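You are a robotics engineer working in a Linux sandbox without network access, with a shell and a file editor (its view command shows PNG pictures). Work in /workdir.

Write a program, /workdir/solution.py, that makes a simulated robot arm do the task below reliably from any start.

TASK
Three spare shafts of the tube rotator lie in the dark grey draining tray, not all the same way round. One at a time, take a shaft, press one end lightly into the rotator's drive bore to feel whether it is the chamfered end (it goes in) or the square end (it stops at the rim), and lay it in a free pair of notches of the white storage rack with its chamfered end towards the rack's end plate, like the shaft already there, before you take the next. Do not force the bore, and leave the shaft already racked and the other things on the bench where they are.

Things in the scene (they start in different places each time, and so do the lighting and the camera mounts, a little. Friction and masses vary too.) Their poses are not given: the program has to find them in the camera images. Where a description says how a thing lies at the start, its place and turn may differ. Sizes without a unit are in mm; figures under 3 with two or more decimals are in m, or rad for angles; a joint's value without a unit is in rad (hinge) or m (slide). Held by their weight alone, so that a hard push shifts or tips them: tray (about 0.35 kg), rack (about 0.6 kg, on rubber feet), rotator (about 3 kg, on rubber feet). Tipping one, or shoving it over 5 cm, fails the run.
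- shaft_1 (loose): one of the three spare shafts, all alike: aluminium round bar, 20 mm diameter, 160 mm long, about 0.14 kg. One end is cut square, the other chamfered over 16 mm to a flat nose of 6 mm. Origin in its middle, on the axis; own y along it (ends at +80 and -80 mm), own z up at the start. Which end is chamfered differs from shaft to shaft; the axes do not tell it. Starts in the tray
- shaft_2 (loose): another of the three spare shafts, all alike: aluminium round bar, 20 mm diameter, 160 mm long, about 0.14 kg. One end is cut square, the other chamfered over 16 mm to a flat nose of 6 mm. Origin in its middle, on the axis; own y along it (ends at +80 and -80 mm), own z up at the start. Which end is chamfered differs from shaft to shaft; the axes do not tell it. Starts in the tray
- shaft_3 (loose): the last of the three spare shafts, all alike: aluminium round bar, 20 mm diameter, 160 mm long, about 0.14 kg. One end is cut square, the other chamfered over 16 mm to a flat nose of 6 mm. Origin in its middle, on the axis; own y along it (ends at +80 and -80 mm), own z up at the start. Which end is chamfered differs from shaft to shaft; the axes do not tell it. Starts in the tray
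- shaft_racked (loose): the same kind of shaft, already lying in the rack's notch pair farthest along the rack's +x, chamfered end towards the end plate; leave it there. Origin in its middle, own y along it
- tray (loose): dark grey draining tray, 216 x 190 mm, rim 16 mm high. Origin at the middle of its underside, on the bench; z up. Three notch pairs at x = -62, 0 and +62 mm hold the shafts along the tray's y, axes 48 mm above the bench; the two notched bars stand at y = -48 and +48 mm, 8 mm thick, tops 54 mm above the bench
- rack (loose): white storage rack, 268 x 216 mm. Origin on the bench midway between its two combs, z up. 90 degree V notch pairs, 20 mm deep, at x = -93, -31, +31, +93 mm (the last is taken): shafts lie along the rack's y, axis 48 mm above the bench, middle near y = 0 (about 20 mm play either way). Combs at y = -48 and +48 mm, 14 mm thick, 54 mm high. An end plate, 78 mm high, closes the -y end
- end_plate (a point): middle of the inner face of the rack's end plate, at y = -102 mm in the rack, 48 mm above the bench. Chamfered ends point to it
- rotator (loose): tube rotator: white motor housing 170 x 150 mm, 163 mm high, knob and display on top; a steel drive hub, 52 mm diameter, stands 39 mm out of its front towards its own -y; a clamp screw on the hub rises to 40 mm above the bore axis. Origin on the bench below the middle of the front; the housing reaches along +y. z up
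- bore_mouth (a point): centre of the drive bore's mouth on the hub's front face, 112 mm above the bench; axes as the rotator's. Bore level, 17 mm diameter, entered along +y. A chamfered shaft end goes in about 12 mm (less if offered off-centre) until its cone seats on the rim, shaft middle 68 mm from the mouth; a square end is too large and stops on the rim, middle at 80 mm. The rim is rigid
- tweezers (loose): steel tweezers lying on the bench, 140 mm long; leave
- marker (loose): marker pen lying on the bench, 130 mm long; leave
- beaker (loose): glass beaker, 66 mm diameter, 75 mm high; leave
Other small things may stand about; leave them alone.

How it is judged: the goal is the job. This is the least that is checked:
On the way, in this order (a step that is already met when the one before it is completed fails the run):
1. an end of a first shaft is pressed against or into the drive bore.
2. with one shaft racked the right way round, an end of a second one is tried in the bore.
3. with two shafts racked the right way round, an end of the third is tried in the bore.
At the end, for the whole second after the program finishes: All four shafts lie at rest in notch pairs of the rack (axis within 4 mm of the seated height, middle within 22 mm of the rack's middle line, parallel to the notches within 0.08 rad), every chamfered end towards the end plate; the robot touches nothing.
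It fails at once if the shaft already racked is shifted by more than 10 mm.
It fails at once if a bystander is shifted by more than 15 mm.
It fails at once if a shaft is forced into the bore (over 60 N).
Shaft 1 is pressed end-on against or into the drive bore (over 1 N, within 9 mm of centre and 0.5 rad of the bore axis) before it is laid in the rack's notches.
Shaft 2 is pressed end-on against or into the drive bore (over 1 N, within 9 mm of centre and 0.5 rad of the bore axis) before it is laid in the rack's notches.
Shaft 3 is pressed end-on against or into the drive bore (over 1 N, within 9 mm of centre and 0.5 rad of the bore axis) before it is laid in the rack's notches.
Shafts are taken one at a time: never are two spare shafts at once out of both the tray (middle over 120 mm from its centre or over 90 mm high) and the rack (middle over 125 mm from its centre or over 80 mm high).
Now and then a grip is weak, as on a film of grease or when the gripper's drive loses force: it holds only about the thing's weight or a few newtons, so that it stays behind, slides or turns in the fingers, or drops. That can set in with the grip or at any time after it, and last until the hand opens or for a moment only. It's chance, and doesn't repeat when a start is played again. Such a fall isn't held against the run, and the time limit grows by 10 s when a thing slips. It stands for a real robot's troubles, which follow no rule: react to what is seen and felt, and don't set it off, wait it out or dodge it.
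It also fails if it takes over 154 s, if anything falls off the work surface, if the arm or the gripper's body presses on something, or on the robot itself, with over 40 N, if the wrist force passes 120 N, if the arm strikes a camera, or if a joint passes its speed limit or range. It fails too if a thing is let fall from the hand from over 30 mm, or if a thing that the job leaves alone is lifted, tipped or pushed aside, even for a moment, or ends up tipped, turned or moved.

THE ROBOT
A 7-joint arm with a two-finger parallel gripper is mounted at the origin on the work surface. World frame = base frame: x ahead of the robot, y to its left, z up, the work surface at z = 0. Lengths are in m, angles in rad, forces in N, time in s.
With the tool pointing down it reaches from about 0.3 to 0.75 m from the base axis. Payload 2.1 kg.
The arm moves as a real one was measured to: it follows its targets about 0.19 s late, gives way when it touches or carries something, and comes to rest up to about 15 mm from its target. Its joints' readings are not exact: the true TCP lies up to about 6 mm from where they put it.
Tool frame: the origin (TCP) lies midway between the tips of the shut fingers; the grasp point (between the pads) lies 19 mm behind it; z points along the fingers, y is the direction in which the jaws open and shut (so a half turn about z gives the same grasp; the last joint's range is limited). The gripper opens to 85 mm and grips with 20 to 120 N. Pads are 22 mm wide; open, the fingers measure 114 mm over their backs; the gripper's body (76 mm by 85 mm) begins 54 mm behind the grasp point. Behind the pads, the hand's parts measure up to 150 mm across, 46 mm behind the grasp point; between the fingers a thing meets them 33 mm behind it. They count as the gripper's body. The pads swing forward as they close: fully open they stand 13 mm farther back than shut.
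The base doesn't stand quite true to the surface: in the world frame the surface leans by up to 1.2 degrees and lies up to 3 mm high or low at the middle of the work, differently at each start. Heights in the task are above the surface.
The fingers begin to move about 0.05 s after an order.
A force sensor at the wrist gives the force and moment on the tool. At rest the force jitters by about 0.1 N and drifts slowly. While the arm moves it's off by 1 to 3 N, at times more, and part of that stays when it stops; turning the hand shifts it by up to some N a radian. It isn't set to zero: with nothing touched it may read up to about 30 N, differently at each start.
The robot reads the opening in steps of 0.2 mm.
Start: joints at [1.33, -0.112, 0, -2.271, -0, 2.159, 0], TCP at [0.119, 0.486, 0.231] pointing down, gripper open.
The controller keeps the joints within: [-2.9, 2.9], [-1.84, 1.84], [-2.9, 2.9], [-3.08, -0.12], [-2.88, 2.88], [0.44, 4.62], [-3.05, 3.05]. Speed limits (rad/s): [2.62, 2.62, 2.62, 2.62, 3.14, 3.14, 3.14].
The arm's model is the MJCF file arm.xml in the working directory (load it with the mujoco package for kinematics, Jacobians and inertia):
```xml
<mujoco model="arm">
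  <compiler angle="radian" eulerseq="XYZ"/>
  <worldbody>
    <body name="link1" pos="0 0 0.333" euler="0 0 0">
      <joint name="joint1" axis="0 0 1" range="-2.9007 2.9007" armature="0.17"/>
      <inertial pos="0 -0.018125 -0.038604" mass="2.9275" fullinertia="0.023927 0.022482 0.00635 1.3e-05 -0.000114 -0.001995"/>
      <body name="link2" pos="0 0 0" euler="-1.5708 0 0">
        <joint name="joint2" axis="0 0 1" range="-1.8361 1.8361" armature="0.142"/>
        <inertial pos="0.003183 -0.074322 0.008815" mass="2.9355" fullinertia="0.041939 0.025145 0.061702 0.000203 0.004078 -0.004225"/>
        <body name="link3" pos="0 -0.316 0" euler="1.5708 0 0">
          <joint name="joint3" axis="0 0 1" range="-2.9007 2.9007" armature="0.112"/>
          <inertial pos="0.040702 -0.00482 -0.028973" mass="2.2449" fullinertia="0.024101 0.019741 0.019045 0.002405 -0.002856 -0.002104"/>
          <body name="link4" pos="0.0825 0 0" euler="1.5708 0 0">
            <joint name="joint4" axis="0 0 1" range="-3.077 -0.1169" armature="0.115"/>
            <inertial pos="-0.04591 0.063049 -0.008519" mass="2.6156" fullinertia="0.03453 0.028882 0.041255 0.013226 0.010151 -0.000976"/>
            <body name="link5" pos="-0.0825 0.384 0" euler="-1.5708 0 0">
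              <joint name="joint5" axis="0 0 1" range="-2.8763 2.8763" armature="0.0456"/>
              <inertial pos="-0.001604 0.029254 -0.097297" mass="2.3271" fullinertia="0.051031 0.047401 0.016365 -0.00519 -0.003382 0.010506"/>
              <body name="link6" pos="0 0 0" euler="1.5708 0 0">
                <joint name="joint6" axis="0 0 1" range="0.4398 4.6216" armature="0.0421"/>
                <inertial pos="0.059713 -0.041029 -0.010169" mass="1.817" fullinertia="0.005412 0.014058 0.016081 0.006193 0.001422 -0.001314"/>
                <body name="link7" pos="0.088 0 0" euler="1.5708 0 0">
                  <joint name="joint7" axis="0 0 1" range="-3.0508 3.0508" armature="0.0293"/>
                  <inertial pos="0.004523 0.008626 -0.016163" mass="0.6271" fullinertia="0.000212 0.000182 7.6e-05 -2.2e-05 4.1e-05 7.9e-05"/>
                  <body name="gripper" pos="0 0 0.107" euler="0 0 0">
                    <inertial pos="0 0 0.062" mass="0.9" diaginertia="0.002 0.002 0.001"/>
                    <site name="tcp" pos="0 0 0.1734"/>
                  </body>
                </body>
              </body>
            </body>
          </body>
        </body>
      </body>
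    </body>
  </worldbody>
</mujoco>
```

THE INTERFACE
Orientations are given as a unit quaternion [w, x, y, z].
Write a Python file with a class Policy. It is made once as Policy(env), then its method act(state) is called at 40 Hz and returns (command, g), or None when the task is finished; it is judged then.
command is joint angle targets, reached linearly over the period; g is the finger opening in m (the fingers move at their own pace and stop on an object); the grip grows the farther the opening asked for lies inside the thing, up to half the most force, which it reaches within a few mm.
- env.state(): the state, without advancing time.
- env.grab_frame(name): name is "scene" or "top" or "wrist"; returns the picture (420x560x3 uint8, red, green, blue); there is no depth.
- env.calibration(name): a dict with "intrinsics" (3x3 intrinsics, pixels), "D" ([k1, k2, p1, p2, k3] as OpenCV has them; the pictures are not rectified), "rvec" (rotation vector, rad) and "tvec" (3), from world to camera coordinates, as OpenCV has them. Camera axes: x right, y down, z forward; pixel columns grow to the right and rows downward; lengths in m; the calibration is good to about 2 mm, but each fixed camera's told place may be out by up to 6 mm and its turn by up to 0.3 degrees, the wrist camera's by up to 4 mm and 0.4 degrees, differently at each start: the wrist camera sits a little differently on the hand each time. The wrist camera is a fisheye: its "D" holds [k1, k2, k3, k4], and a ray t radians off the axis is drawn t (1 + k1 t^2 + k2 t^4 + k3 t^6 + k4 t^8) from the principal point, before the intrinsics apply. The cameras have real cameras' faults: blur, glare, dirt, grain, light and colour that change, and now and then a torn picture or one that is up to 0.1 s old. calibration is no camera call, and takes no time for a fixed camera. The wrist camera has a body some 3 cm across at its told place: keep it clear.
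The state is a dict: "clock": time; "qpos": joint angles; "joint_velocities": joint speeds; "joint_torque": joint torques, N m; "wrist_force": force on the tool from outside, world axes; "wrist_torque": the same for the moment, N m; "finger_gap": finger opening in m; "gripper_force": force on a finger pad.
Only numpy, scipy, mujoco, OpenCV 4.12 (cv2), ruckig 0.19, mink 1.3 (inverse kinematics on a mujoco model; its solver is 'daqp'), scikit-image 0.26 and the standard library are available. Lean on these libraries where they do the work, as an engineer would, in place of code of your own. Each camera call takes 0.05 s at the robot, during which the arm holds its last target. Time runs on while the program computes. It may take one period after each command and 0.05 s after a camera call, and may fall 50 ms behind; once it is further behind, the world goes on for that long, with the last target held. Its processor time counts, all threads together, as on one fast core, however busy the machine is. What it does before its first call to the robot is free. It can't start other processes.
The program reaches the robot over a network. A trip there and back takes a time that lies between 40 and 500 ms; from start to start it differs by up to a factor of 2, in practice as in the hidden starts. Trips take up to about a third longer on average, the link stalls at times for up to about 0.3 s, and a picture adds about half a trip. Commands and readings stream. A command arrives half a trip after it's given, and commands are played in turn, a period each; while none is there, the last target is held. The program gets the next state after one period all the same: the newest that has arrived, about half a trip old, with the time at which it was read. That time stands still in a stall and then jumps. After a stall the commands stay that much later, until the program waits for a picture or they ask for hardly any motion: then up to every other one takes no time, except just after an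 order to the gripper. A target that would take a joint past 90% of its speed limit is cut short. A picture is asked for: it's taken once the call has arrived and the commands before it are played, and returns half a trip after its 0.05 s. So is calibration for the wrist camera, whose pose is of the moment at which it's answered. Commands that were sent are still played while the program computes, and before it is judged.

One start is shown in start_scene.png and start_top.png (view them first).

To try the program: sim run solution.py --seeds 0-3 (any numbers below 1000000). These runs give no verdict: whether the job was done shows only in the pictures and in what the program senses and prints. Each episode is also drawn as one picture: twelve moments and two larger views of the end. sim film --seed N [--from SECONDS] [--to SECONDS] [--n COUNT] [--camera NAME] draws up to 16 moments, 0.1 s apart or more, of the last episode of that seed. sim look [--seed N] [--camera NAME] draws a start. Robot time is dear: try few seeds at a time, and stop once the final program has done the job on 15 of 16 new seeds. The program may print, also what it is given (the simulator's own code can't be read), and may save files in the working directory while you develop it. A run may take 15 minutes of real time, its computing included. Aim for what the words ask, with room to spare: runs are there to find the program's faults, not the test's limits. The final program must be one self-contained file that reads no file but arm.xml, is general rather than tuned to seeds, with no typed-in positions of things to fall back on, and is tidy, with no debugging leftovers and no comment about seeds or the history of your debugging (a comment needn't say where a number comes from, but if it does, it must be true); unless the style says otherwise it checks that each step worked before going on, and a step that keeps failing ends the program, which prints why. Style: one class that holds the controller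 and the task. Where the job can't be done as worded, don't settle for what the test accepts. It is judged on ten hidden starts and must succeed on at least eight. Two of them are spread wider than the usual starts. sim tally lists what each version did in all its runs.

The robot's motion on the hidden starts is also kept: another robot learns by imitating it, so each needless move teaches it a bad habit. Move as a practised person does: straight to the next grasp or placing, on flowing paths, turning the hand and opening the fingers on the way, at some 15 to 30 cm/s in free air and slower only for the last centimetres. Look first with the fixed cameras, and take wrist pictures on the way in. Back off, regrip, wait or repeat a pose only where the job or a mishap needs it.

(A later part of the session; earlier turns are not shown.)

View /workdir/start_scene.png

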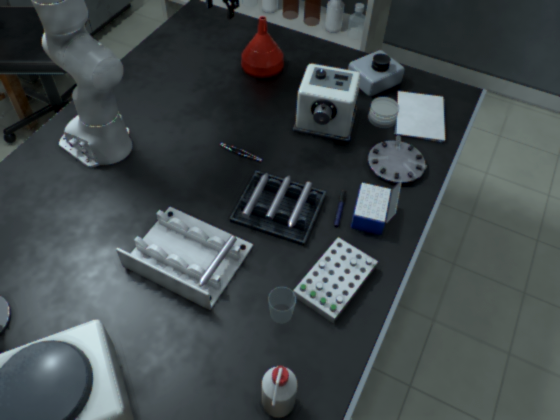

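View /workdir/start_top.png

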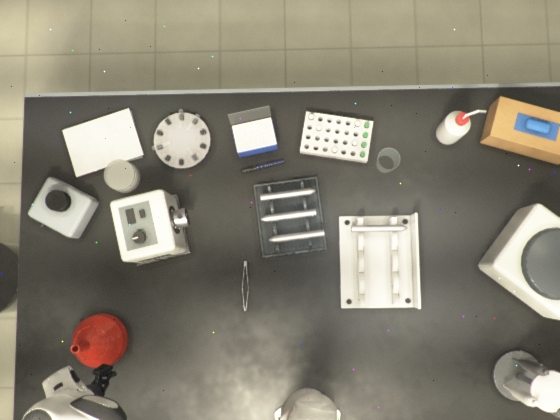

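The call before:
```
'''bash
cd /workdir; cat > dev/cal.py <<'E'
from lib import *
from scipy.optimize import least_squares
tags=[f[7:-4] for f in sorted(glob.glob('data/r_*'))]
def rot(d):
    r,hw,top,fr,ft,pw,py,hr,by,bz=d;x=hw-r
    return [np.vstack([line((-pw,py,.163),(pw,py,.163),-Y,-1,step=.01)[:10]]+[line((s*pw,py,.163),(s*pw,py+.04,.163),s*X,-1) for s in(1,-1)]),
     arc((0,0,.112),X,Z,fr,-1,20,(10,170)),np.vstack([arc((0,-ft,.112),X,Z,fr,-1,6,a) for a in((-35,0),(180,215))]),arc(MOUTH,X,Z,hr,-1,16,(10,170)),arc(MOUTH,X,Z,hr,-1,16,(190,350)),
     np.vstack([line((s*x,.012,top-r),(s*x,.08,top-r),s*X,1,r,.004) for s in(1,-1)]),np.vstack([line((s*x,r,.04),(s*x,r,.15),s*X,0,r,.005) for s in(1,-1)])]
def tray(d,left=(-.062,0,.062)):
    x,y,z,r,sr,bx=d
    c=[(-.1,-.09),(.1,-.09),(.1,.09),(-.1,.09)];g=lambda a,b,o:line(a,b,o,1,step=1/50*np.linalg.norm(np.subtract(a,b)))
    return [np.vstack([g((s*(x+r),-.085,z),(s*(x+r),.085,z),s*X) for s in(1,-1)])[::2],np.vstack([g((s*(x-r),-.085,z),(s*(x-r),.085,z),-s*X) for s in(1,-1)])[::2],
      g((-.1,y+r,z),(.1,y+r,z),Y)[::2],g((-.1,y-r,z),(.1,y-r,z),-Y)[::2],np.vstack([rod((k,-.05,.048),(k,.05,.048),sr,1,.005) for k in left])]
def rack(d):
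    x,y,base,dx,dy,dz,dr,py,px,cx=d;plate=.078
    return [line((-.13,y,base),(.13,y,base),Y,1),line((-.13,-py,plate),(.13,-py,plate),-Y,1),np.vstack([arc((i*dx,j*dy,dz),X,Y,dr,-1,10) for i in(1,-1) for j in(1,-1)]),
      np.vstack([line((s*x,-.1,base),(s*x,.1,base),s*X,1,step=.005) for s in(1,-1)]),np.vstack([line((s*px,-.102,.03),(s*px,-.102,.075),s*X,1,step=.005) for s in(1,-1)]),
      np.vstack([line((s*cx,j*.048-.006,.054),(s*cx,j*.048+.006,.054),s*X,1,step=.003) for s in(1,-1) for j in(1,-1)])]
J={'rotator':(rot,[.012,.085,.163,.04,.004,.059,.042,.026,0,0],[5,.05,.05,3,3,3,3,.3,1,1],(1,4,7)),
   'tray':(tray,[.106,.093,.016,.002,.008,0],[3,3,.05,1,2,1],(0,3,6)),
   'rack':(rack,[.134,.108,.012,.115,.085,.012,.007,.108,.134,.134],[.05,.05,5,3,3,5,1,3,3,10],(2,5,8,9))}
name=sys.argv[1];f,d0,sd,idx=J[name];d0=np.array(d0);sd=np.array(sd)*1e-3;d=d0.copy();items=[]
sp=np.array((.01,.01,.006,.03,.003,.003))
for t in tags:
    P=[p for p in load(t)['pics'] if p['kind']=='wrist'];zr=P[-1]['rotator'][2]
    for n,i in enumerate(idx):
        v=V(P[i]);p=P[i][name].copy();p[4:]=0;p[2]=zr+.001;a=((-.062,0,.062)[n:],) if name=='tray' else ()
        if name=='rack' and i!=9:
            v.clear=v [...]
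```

View /workdir/pics/rotator.png

View /workdir/pics/rack.png

View /workdir/pics/tray.png

```text
[  8.96  85.   163.    40.22   4.2   59.    42.    25.73   0.     0.  ]
[  7.78  85.   163.    40.33   4.28  59.    42.14  25.65   0.     0.  ]
[  7.43  85.   163.    40.36   4.26  59.    42.19  25.63   0.     0.  ]
[  7.37  85.   163.    40.35   4.26  59.    42.23  25.62   0.     0.  ]
388_11 [525.14 384.94  -1.14 394.15  -0.62  -0.41] z-zrot -1.5  -0.7(0.0)  -0.0(0.9)  -0.1(0.9)  -0.2(0.9)  -0.2(0.8)   0.1(0.3)   0.1(0.9)
388_11 [524.92 385.21  -1.26 393.8   -0.64  -0.02] z-zrot -1.6  -0.7(0.0)  -0.0(0.9)  -0.2(0.8)  -0.3(0.9)  -0.3(0.9)   0.2(0.2)   0.1(0.9)
388_11 [525.01 385.22  -1.3  394.02  -0.96   0.06] z-zrot -1.6  -0.8(0.0)  -0.0(0.9)  -0.2(0.8)  -0.3(0.9)  -0.2(0.9)   0.2(0.2)   0.1(0.9)
392_20 [434.09 218.87  -1.18 -52.58  -1.77   0.91] z-zrot -1.3  -0.9(0.0)   0.1(0.5)   0.1(0.8)  -0.2(0.9)  -0.2(0.3)   0.3(0.3)  -0.2(0.6)
392_20 [433.89 219.27  -1.73 -57.13  -0.46   0.65] z-zrot -1.9  -1.1(0.0)   0.6(0.5)   0.1(0.7)  -0.3(0.9)  -0.1(0.5)   0.4(0.2)  -0.3(0.6)
392_20 [433.89 219.16  -1.57 -54.21  -1.05   0.72] z-zrot -1.7  -0.8(0.0)   0.3(0.5)   0.1(0.7)  -0.2(0.9)  -0.2(0.5)   0.3(0.2)  -0.2(0.6)
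393_8 [496.8  352.27  -1.6  134.68   0.37   0.75] z-zrot -0.9   0.0(0.0)  -0.3(0.9)  -0.3(1.0)  -0.4(1.0)  -0.4(0.9)   0.4(0.3)   0.1(0.9)
393_8 [496.64 352.39  -1.85 135.05   0.5    0.61] z-zrot -1.1  -0.4(0.0)  -0.3(0.9)  -0.5(0.9)  -0.4(1.0)  -0.4(1.0)   0.6(0.2)   0.1(0.9)
393_8 [496.59 352.35  -1.84 134.39   0.39  -0.08] z-zrot -1.1  -1.1(0.0)  -0.3(0.9)  -0.5(0.9)  -0.4(1.0)  -0.3(1.0)   0.6(0.1)   0.2(0.9)
401_33 [ 539.45  325.17   -4.54 -432.08   -1.2     1.29] z-zrot -1.5  -0.9(0.0)   0.1(0.7)  -0.1(0.8)  -0.4(0.9)  -0.3(0.7)   0.5(0.2)  -0.1(0.5)
401_33 [ 539.18  325.11   -4.36 -430.25   -1.27    1.46] z-zrot -1.3  -0.7(0.0)   0.1(0.6)  -0.3(0.8)  -0.4(0.9)  -0.4(0.6)   0.6(0.1)  -0.1(0.6)
401_33 [ 539.6   325.96   -5.01 -430.83   -1.66    0.95] z-zrot -1.9  -0.9(0.0)   0.4(0.6)  -0.3(0.8)  -0.3(0.9)  -0.2(0.7)   0.7(0.1)  -0.0(0.5)
404_37 [581.76 305.52  -3.12 129.57   0.9    0.09] z-zrot -1.2  -0.8(0.2)   0.5(0.6)   0.7(0.7)  -0.1(0.9)   0.3(0.3)  -0.1(0.2)  -0.3(0.7)
404_37 [581.8  305.79  -3.44 129.38   0.72   0.32] z-zrot -1.5  -0.7(0.0)   0.4(0.5)   0.7(0.6)  -0.0(0.9)   0.1(0.4)   0.2(0.1)  -0.2(0.7)
404_37 [581.78 305.82  -3.32 130.33   0.52   0.17] z-zrot -1.4  -0.9(0.0)   0.5(0.6)   0.7(0.7)  -0.0(0.8)   0.2(0.5)   0.2(0.1)  -0.3(0.7)
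417_21 [ 500.28  368.01   -4.62 -124.22    1.29    0.09] z-zrot -1.3  -0.8(0.0)   0.3(0.8)  -0.0(0.9)  -0.3(0.9)  -0.1(0.9)   0.7(0.1)  -0.1(0.8)
417_21 [ 500.06  367.99   -4.33 -124.1     0.87    0.35] z-zrot -1.1  -1.1(0.0)   0.2(0.8)  -0.1(0.8)  -0.2(0.9)  -0.1(0.8)   0.9(0.1)  -0.1(0.8)
417_21 [ 500.06  368.     -4.37 -124.2     1.41    0.51] z-zrot -1.1  -0.9(0.0)   0.2(0.8)  -0.0(0.9)  -0.3(1.0)  -0.1(0.8)   0.6(0.2)  -0.1(0.8)
424_30 [ 419.22  225.8    -0.91 -301.15   -0.34    0.16] z-zrot -0.4  -0.7(0.0)  -0.0(0.7)   0.1(0.9)  -0.7(0.8)  -0.4(1.0)   0.4(0.1)   0.0(0.9)
424_30 [ 419.51  225.78   -0.98 -299.77    0.47    0.17] z-zrot -0.5  -0.6(0.0)  -0.0(0.7)  -0.0(0.9)  -0.6(0.9)  -0.3(0.9)   0.4(0.1)   0.0(0.9)
424_30 [ 419.58  225.77   -1.12 -298.35    0.62    0.2 ] z-zrot -0.7  -0.8(0.0)   0.1(0.7)  -0.0(0.9)  -0.5(0.9)  -0.3(0.9)   0.5(0.1)   0.0(0.9)
430_7 [593.12 242.89   4.61 321.61   0.51   0.01] z-zrot -0.8  -0.4(0.0)  -0.1(0.2)   0.3(0.4)  -0.1(0.7)  -0.4(0.1)   1.0(0.1)  -0.1(0.5)
430_7 [593.07 242.84   4.   318.15  -0.28   0.46] z-zrot -1.4  -0.3(0.0)  -0.1(0.4)  -0.2(0.7)  -0.2(0.8)  -0.5(0.2)   0.8(0.1)  -0.1(0.5)
430_7 [592.96 242.87   3.92 318.49  -0.2    0.21] z-zrot -1.4  -0.3(0.0)   0.0(0.5)  -0.2(0.7)  -0.2(0.9)  -0.5(0.3)   0.7(0.1)   0.0(0.5)
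[105.64  92.3   16.     2.8    8.08   0.  ]
[105.31  92.13  16.     3.03   8.19   0.  ]
[105.15  92.07  16.     3.08   8.4    0.  ]
[105.06  92.03  16.     3.1    8.55   0.  ]
388_11 [566.56  14.52   6.51  15.53  -0.51  -0.66] z-zrot 6.2  -0.1(0.3)   0.5(0.4)  -0.2(0.5)  -0.2(0.5)   0.1(0.3)
388_11 [565.32  14.05   4.29  14.08  -1.01  -0.55] z-zrot 4.0   0.2(0.4)   0.1(0.4)  -0.4(0.5)  -0.3(0.4)  -0.1(0.2)
388_11 [564.41  14.08   4.31   9.85  -2.96  -0.24] z-zrot 4.0   0.4(0.4)   0.2(0.4)  -0.2(0.6)  -0.2(0.5)  -0.9(0.3)
392_20 [578.83 -86.59   5.29   4.96   2.46  -0.15] z-zrot 5.2   0.2(0.3)   0.3(0.4)  -0.1(0.5)  -0.0(0.7)  -0.1(0.2)
392_20 [574.68 -86.9    4.27   6.23  -0.79  -0.36] z-zrot 4.1   0.2(0.3)   0.1(0.4)  -0.1(0.4)  -0.0(0.6)   0.8(0.1)
392_20 [573.98 -86.59   3.41   3.11   1.04  -0.23] z-zrot 3.3   0.0(0.2)   0.0(0.4)   0.0(0.3)   0.0(0.7)  -0.1(0.2)
393_8 [ 526.84   38.89    5.33 -388.48    3.48   -0.21] z-zrot 6.1   0.0(0.3)   0.1(0.5)  -0.1(0.6)  -0.1(0.4)  -0.1(0.5)
393_8 [ 526.99   38.35    3.43 -390.34    1.93   -0.34] z-zrot 4.2  -0.0(0.3)   0.1(0.5)  -0.0(0.6)   0.0(0.4)   0.6(0.3)
393_8 [ 526.48   38.48    1.93 -394.58    0.65   -0.32] z-zrot 2.7   0.1(0.3)   0.0(0.5)   0.0(0.5)   0.1(0.3)   0.5(0.2)
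401_33 [498.4   44.41   0.11 136.07  -3.98  -0.33] z-zrot 3.2   0.1(0.4)  -0.1(0.5)   0.2(0.6)   0.2(0.8)   0.3(0.4)
401_33 [499.64  45.01   0.44 136.84   2.9   -0.34] z-zrot 3.5   0.1(0.4)   0.1(0.5)   0.3(0.6)   0.2(0.9)   0.7(0.2)
401_33 [498.68  45.37  -0.54 130.98   1.56  -0.22] z-zrot 2.5   0.3(0.4)   0.1(0.4)   0.3(0.6)   0.2(0.8)   0.7(0.2)
404_37 [ 576.7   -74.56    2.67 -484.8    -3.32   -0.47] z-zrot 4.6  -0.3(0.2)  -0.2(0.4)  -0.0(0.6)  -0.0(0.7)   0.2(0.4)
404_37 [ 577.48  -75.      1.75 -486.65   -0.28   -0.43] z-zrot 3.7   0.1(0.4)  -0.1(0.5)   0.1(0.6)   0.1(0.8)  -0.2(0.2)
404_37 [ 578.14  -74.86    0.51 -487.26    0.33   -0.23] z-zrot 2.4   0.2(0.3)   0.1(0.4)   0.1(0.6)   0.1(0.8)   0.4(0.2)
417_21 [560.65 -37.31   2.87 416.42   2.85  -0.1 ] z-zrot 6.1   0.0(0.3)   0.4(0.3)   0.0(0.4)  -0.0(0.6)   0.3(0.3)
417_21 [558.23 -38.49   1.6  408.99  -1.07  -0.47] z-zrot 4.9   0.2(0.3)   0.3(0.4)  -0.1(0.4)  -0.1(0.6)   0.4(0.3)
417_21 [559.33 -37.84   3.68 409.01  -2.2   -0.08] z-zrot 6.9   0.2(0.4)   0.2(0.4)   0.1(0.5)  -0.0(0.6)  -0.5(0.3)
424_30 [557.99   1.11   4.75 -75.73   3.86  -0.56] z-zrot 5.2   0.2(0.3)   0.2(0.5)   0.0(0.7)   0.1(0.4)  -0.6(0.4)
424_30 [556.4    1.24   3.39 -80.75   2.99  -0.12] z-zrot 3.9   0.1(0.3)   0.0(0.5)   0.1(0.7)   0.2(0.4)  -0.3(0.4)
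424_30 [550.66   2.17   1.76 -86.6    1.61  -0.37] z-zrot 2.2   0.1(0.3)   0.0(0.5)   0.2(0.8)   0.5(0.6)  -0.1(0.4)
430_7 [501.35  51.83  11.34  71.27   1.39  -0.27] z-zrot 6.0  -0.4(0.2)   0.2(0.2)  -0.1(0.5)  -0.1(0.3)  -0.4(0.4)
430_7 [501.06  51.71   9.07  70.08   0.65  -0.37] z-zrot 3.7   0.0(0.2)   0.2(0.4)  -0.2(0.5)  -0.2(0.2)  -0.1(0.3)
430_7 [498.68  52.12   7.93  64.65  -1.09  -0.25] z-zrot 2.6   0.3(0.2)  -0.0(0.4)  -0.1(0.3)   0.0(0.3)   0.2(0.2)
[134.   108.    12.28 114.87  85.48  12.68   6.72 108.75 133.42 131.74]
[134.   108.    12.8  114.95  85.81  12.88   6.62 109.25 133.22 130.89]
[134.   108.    12.83 114.96  85.96  12.91   6.59 109.46 133.09 130.65]
[134.   108.    13.02 114.99  86.07  12.98   6.58 109.62 133.04 130.53]
388_11 [ 437.08 -345.56    1.45  176.42    0.19   -1.42] z-zrot 1.1  -0.9(0.0)   0.1(0.8)   0.2(0.5)  -0.1(0.5)   0.7(0.9)  -1.4(0.1)
388_11 [ 434.69 -351.04    0.15  175.94    0.27   -1.31] z-zrot -0.2   0.1(0.7)  -0.3(0.0)  -0.1(0.3)  -0.1(0.5)  -1.1(0.0)  -1.4(0.1)
388_11 [ 437.18 -345.61    0.44  178.81   -0.33   -0.1 ] z-zrot 0.1  -0.7(0.0)   0.0(0.8)  -0.1(0.4)  -0.1(0.3)   0.2(1.0)   0.6(0.5)
388_11 [ 436.98 -345.74    0.25  177.81    0.37   -0.23] z-zrot -0.1  -0.8(0.0)  -0.0(1.0)  -0.1(0.5)   0.0(0.3)  -0.1(0.9)   0.4(0.4)
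392_20 [ 465.07 -326.45    1.53    6.77    0.07   -1.6 ] z-zrot 1.4  -0.8(0.0)   0.1(0.9)   0.1(0.4)  -0.1(0.5)   0.3(0.7)  -1.5(0.1)
392_20 [ 465.61 -326.31    2.63    6.33   -0.07   -0.08] z-zrot 2.5  -0.7(0.0)  -0.0(0.8)  -0.1(0.4)   0.2(0.5)   0.3(0.8)  -1.3(0.2)
392_20 [ 457.11 -333.69   -0.88    6.96    0.05   -0.98] z-zrot -1.0   0.0(0.7)  -0.9(0.0)  -0.3(0.2)   0.1(0.3)   0.6(0.0)  -0.0(0.5)
392_20 [ 457.97 -334.95    3.29    9.18    0.17   -0.69] z-zrot 3.2   0.1(0.9)  -0.5(0.0)  -0.1(0.3)  -0.0(0.5)   1.0(0.0)  -1.6(0.0)
393_8 [ 486.8  -341.23    1.25  -83.79   -0.43   -0.94] z-zrot 2.0  -1.0(0.0)   0.1(1.0)   0.2(0.4)  -0.1(0.5)   0.1(0.6)  -1.5(0.1)
393_8 [ 487.06 -341.27    1.84  -85.25   -0.24   -0.06] z-zrot 2.6  -0.9(0.0)  -0.0(1.0)  -0.1(0.5)   0.2(0.5)  -0.0(0.6)  -0.7(0.2)
393_8 [ 484.3  -343.52   -0.96  -82.53    0.14   -0.91] z-zrot -0.2   0.0(0.8)  -1.0(0.0)  -0.2(0.2)   0.1(0.2)   0.2(0.0)   0.2(0.5)
393_8 [ 483.66 -343.79   -0.86  -83.86    0.23   -0.84] z-zrot -0.1   0.1(1.0)  -0.9(0.0)  -0.4(0.4)   0.2(0.3)   0.7(0.0)   0.1(0.5)
401_33 [ 455.66 -288.86   -3.58 -144.79    0.2    -1.03] z-zrot -0.5   0.2(0.8)  -0.8(0.0)  -0.1(0.4)   0.0(0.5)  -1.0(0.0)  -0.5(0.2)
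401_33 [ 456.23 -289.26   -3.73 -139.32    0.36   -1.35] z-zrot -0.6   0.1(0.7)  -0.6(0.0)  -0.4(0.4)   0.0(0.5)   0.4(0.0)  -1.5(0.1)
401_33 [ 454.75 -291.69   -1.72 -140.85    0.04   -0.53] z-zrot 1.4  -0.6(0.0)  -0.0(0.9)  -0.3(0.5)   0.2(0.3)   0.5(0.8)   0.1(0.5)
401_33 [ 454.01 -292.34   -2.27 -140.84   -0.3    -0.51] z-zrot 0.8  -0.8(0.0)   0.0(1.0)  -0.2(0.5)   0.2(0.4)   0.6(0.9)  -0.3(0.7)
404_37 [ 420.82 -336.24   -1.28 -137.56    0.41   -1.73] z-zrot 0.6  -1.0(0.0)   0.1(1.0)   0.3(0.4)  -0.1(0.6)   0.7(1.0)  -1.3(0.2)
404_37 [ 422.1  -336.09    1.03 -137.01   -0.1    -0.52] z-zrot 2.9  -1.1(0.0)   0.0(0.9)   0.3(0.4)  -0.2(0.6)   0.2(1.0)  -1.6(0.0)
404_37 [ 420.07 -346.8    -2.99 -136.14   -0.17   -0.41] z-zrot -1.1   0.0(0.8)   0.4(0.0)   0.0(0.2)   0.1(0.2)   0.7(0.0)  -0.5(0.5)
404_37 [ 420.93 -347.98    1.57 -135.03   -0.05   -0.49] z-zrot 3.5   0.0(1.0)  -0.5(0.0)   0.4(0.2)  -0.1(0.6)  -0.2(0.0)  -1.4(0.0)
417_21 [ 419.17 -327.11   -1.22  -92.77    0.2    -1.54] z-zrot 2.1  -0.9(0.0)   0.2(0.8)   0.0(0.4)  -0.1(0.5)   1.1(0.9)  -1.5(0.1)
417_21 [ 416.5  -330.76   -2.72  -90.65    0.06   -1.36] z-zrot 0.5   0.1(0.7)  -0.3(0.0)  -0.1(0.3)   0.0(0.6)   0.5(0.0)  -1.4(0.1)
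417_21 [ 418.89 -325.7    -0.84  -77.67   -0.52    0.11] z-zrot 2.4  -1.2(0.0)   0.0(1.0)  -0.5(0.3)  -0.1(0.4)   0.2(0.6)   1.2(0.5)
417_21 [ 418.53 -327.65   -1.27  -92.24    0.1    -0.45] z-zrot 2.0  -1.1(0.0)   0.0(1.0)  -0.1(0.5)   0.1(0.3)   0.6(0.7)  -0.1(0.6)
424_30 [ 454.78 -344.31    1.26  -11.24   -0.42   -0.81] z-zrot 1.7  -0.5(0.0)  -0.0(0.9)   0.4(0.4)   0.0(0.5)  -0.4(0.3)  -1.2(0.3)
424_30 [ 451.63 -350.54   -0.55  -10.9     0.05   -0.41] z-zrot -0.1   0.1(0.7)  -1.0(0.0)  -0.2(0.4)  -0.0(0.5)   0.3(0.0)  -1.4(0.1)
424_30 [ 454.86 -345.54    1.03  -10.97   -0.04    0.03] z-zrot 1.5  -1.0(0.0)  -0.0(0.9)  -0.3(0.4)   0.1(0.3)  -0.2(0.7)   0.3(0.5)
424_30 [ 454.42 -345.81    0.68  -11.77    0.25   -0.59] z-zrot 1.1  -1.1(0.0)  -0.0(1.0)   0.1(0.4)   0.2(0.3)  -0.3(0.5)  -0.1(0.6)
430_7 [ 498.54 -258.89    5.34   11.27    0.16   -1.44] z-zrot -0.0   0.1(0.7)  -0.5(0.0)  -0.0(0.4)   0.1(0.5)  -0.1(0.0)  -0.3(0.2)
430_7 [ 498.66 -258.7     4.71   12.13    0.02   -1.35] z-zrot -0.7   0.0(0.7)  -0.7(0.0)   0.6(0.2)   0.0(0.5)   0.2(0.0)  -1.5(0.1)
430_7 [ 497.68 -254.16    7.54   13.04   -0.42   -0.42] z-zrot 2.2  -1.0(0.0)  -0.0(1.0)  -0.4(0.4)   0.2(0.3)  -0.1(0.9)   0.4(0.5)
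430_7 [ 497.43 -254.59    7.59   12.83   -0.06   -0.35] z-zrot 2.2  -1.1(0.0)  -0.0(0.9)  -0.3(0.5)   0.2(0.3)   0.1(0.7)   0.1(0.5)
```

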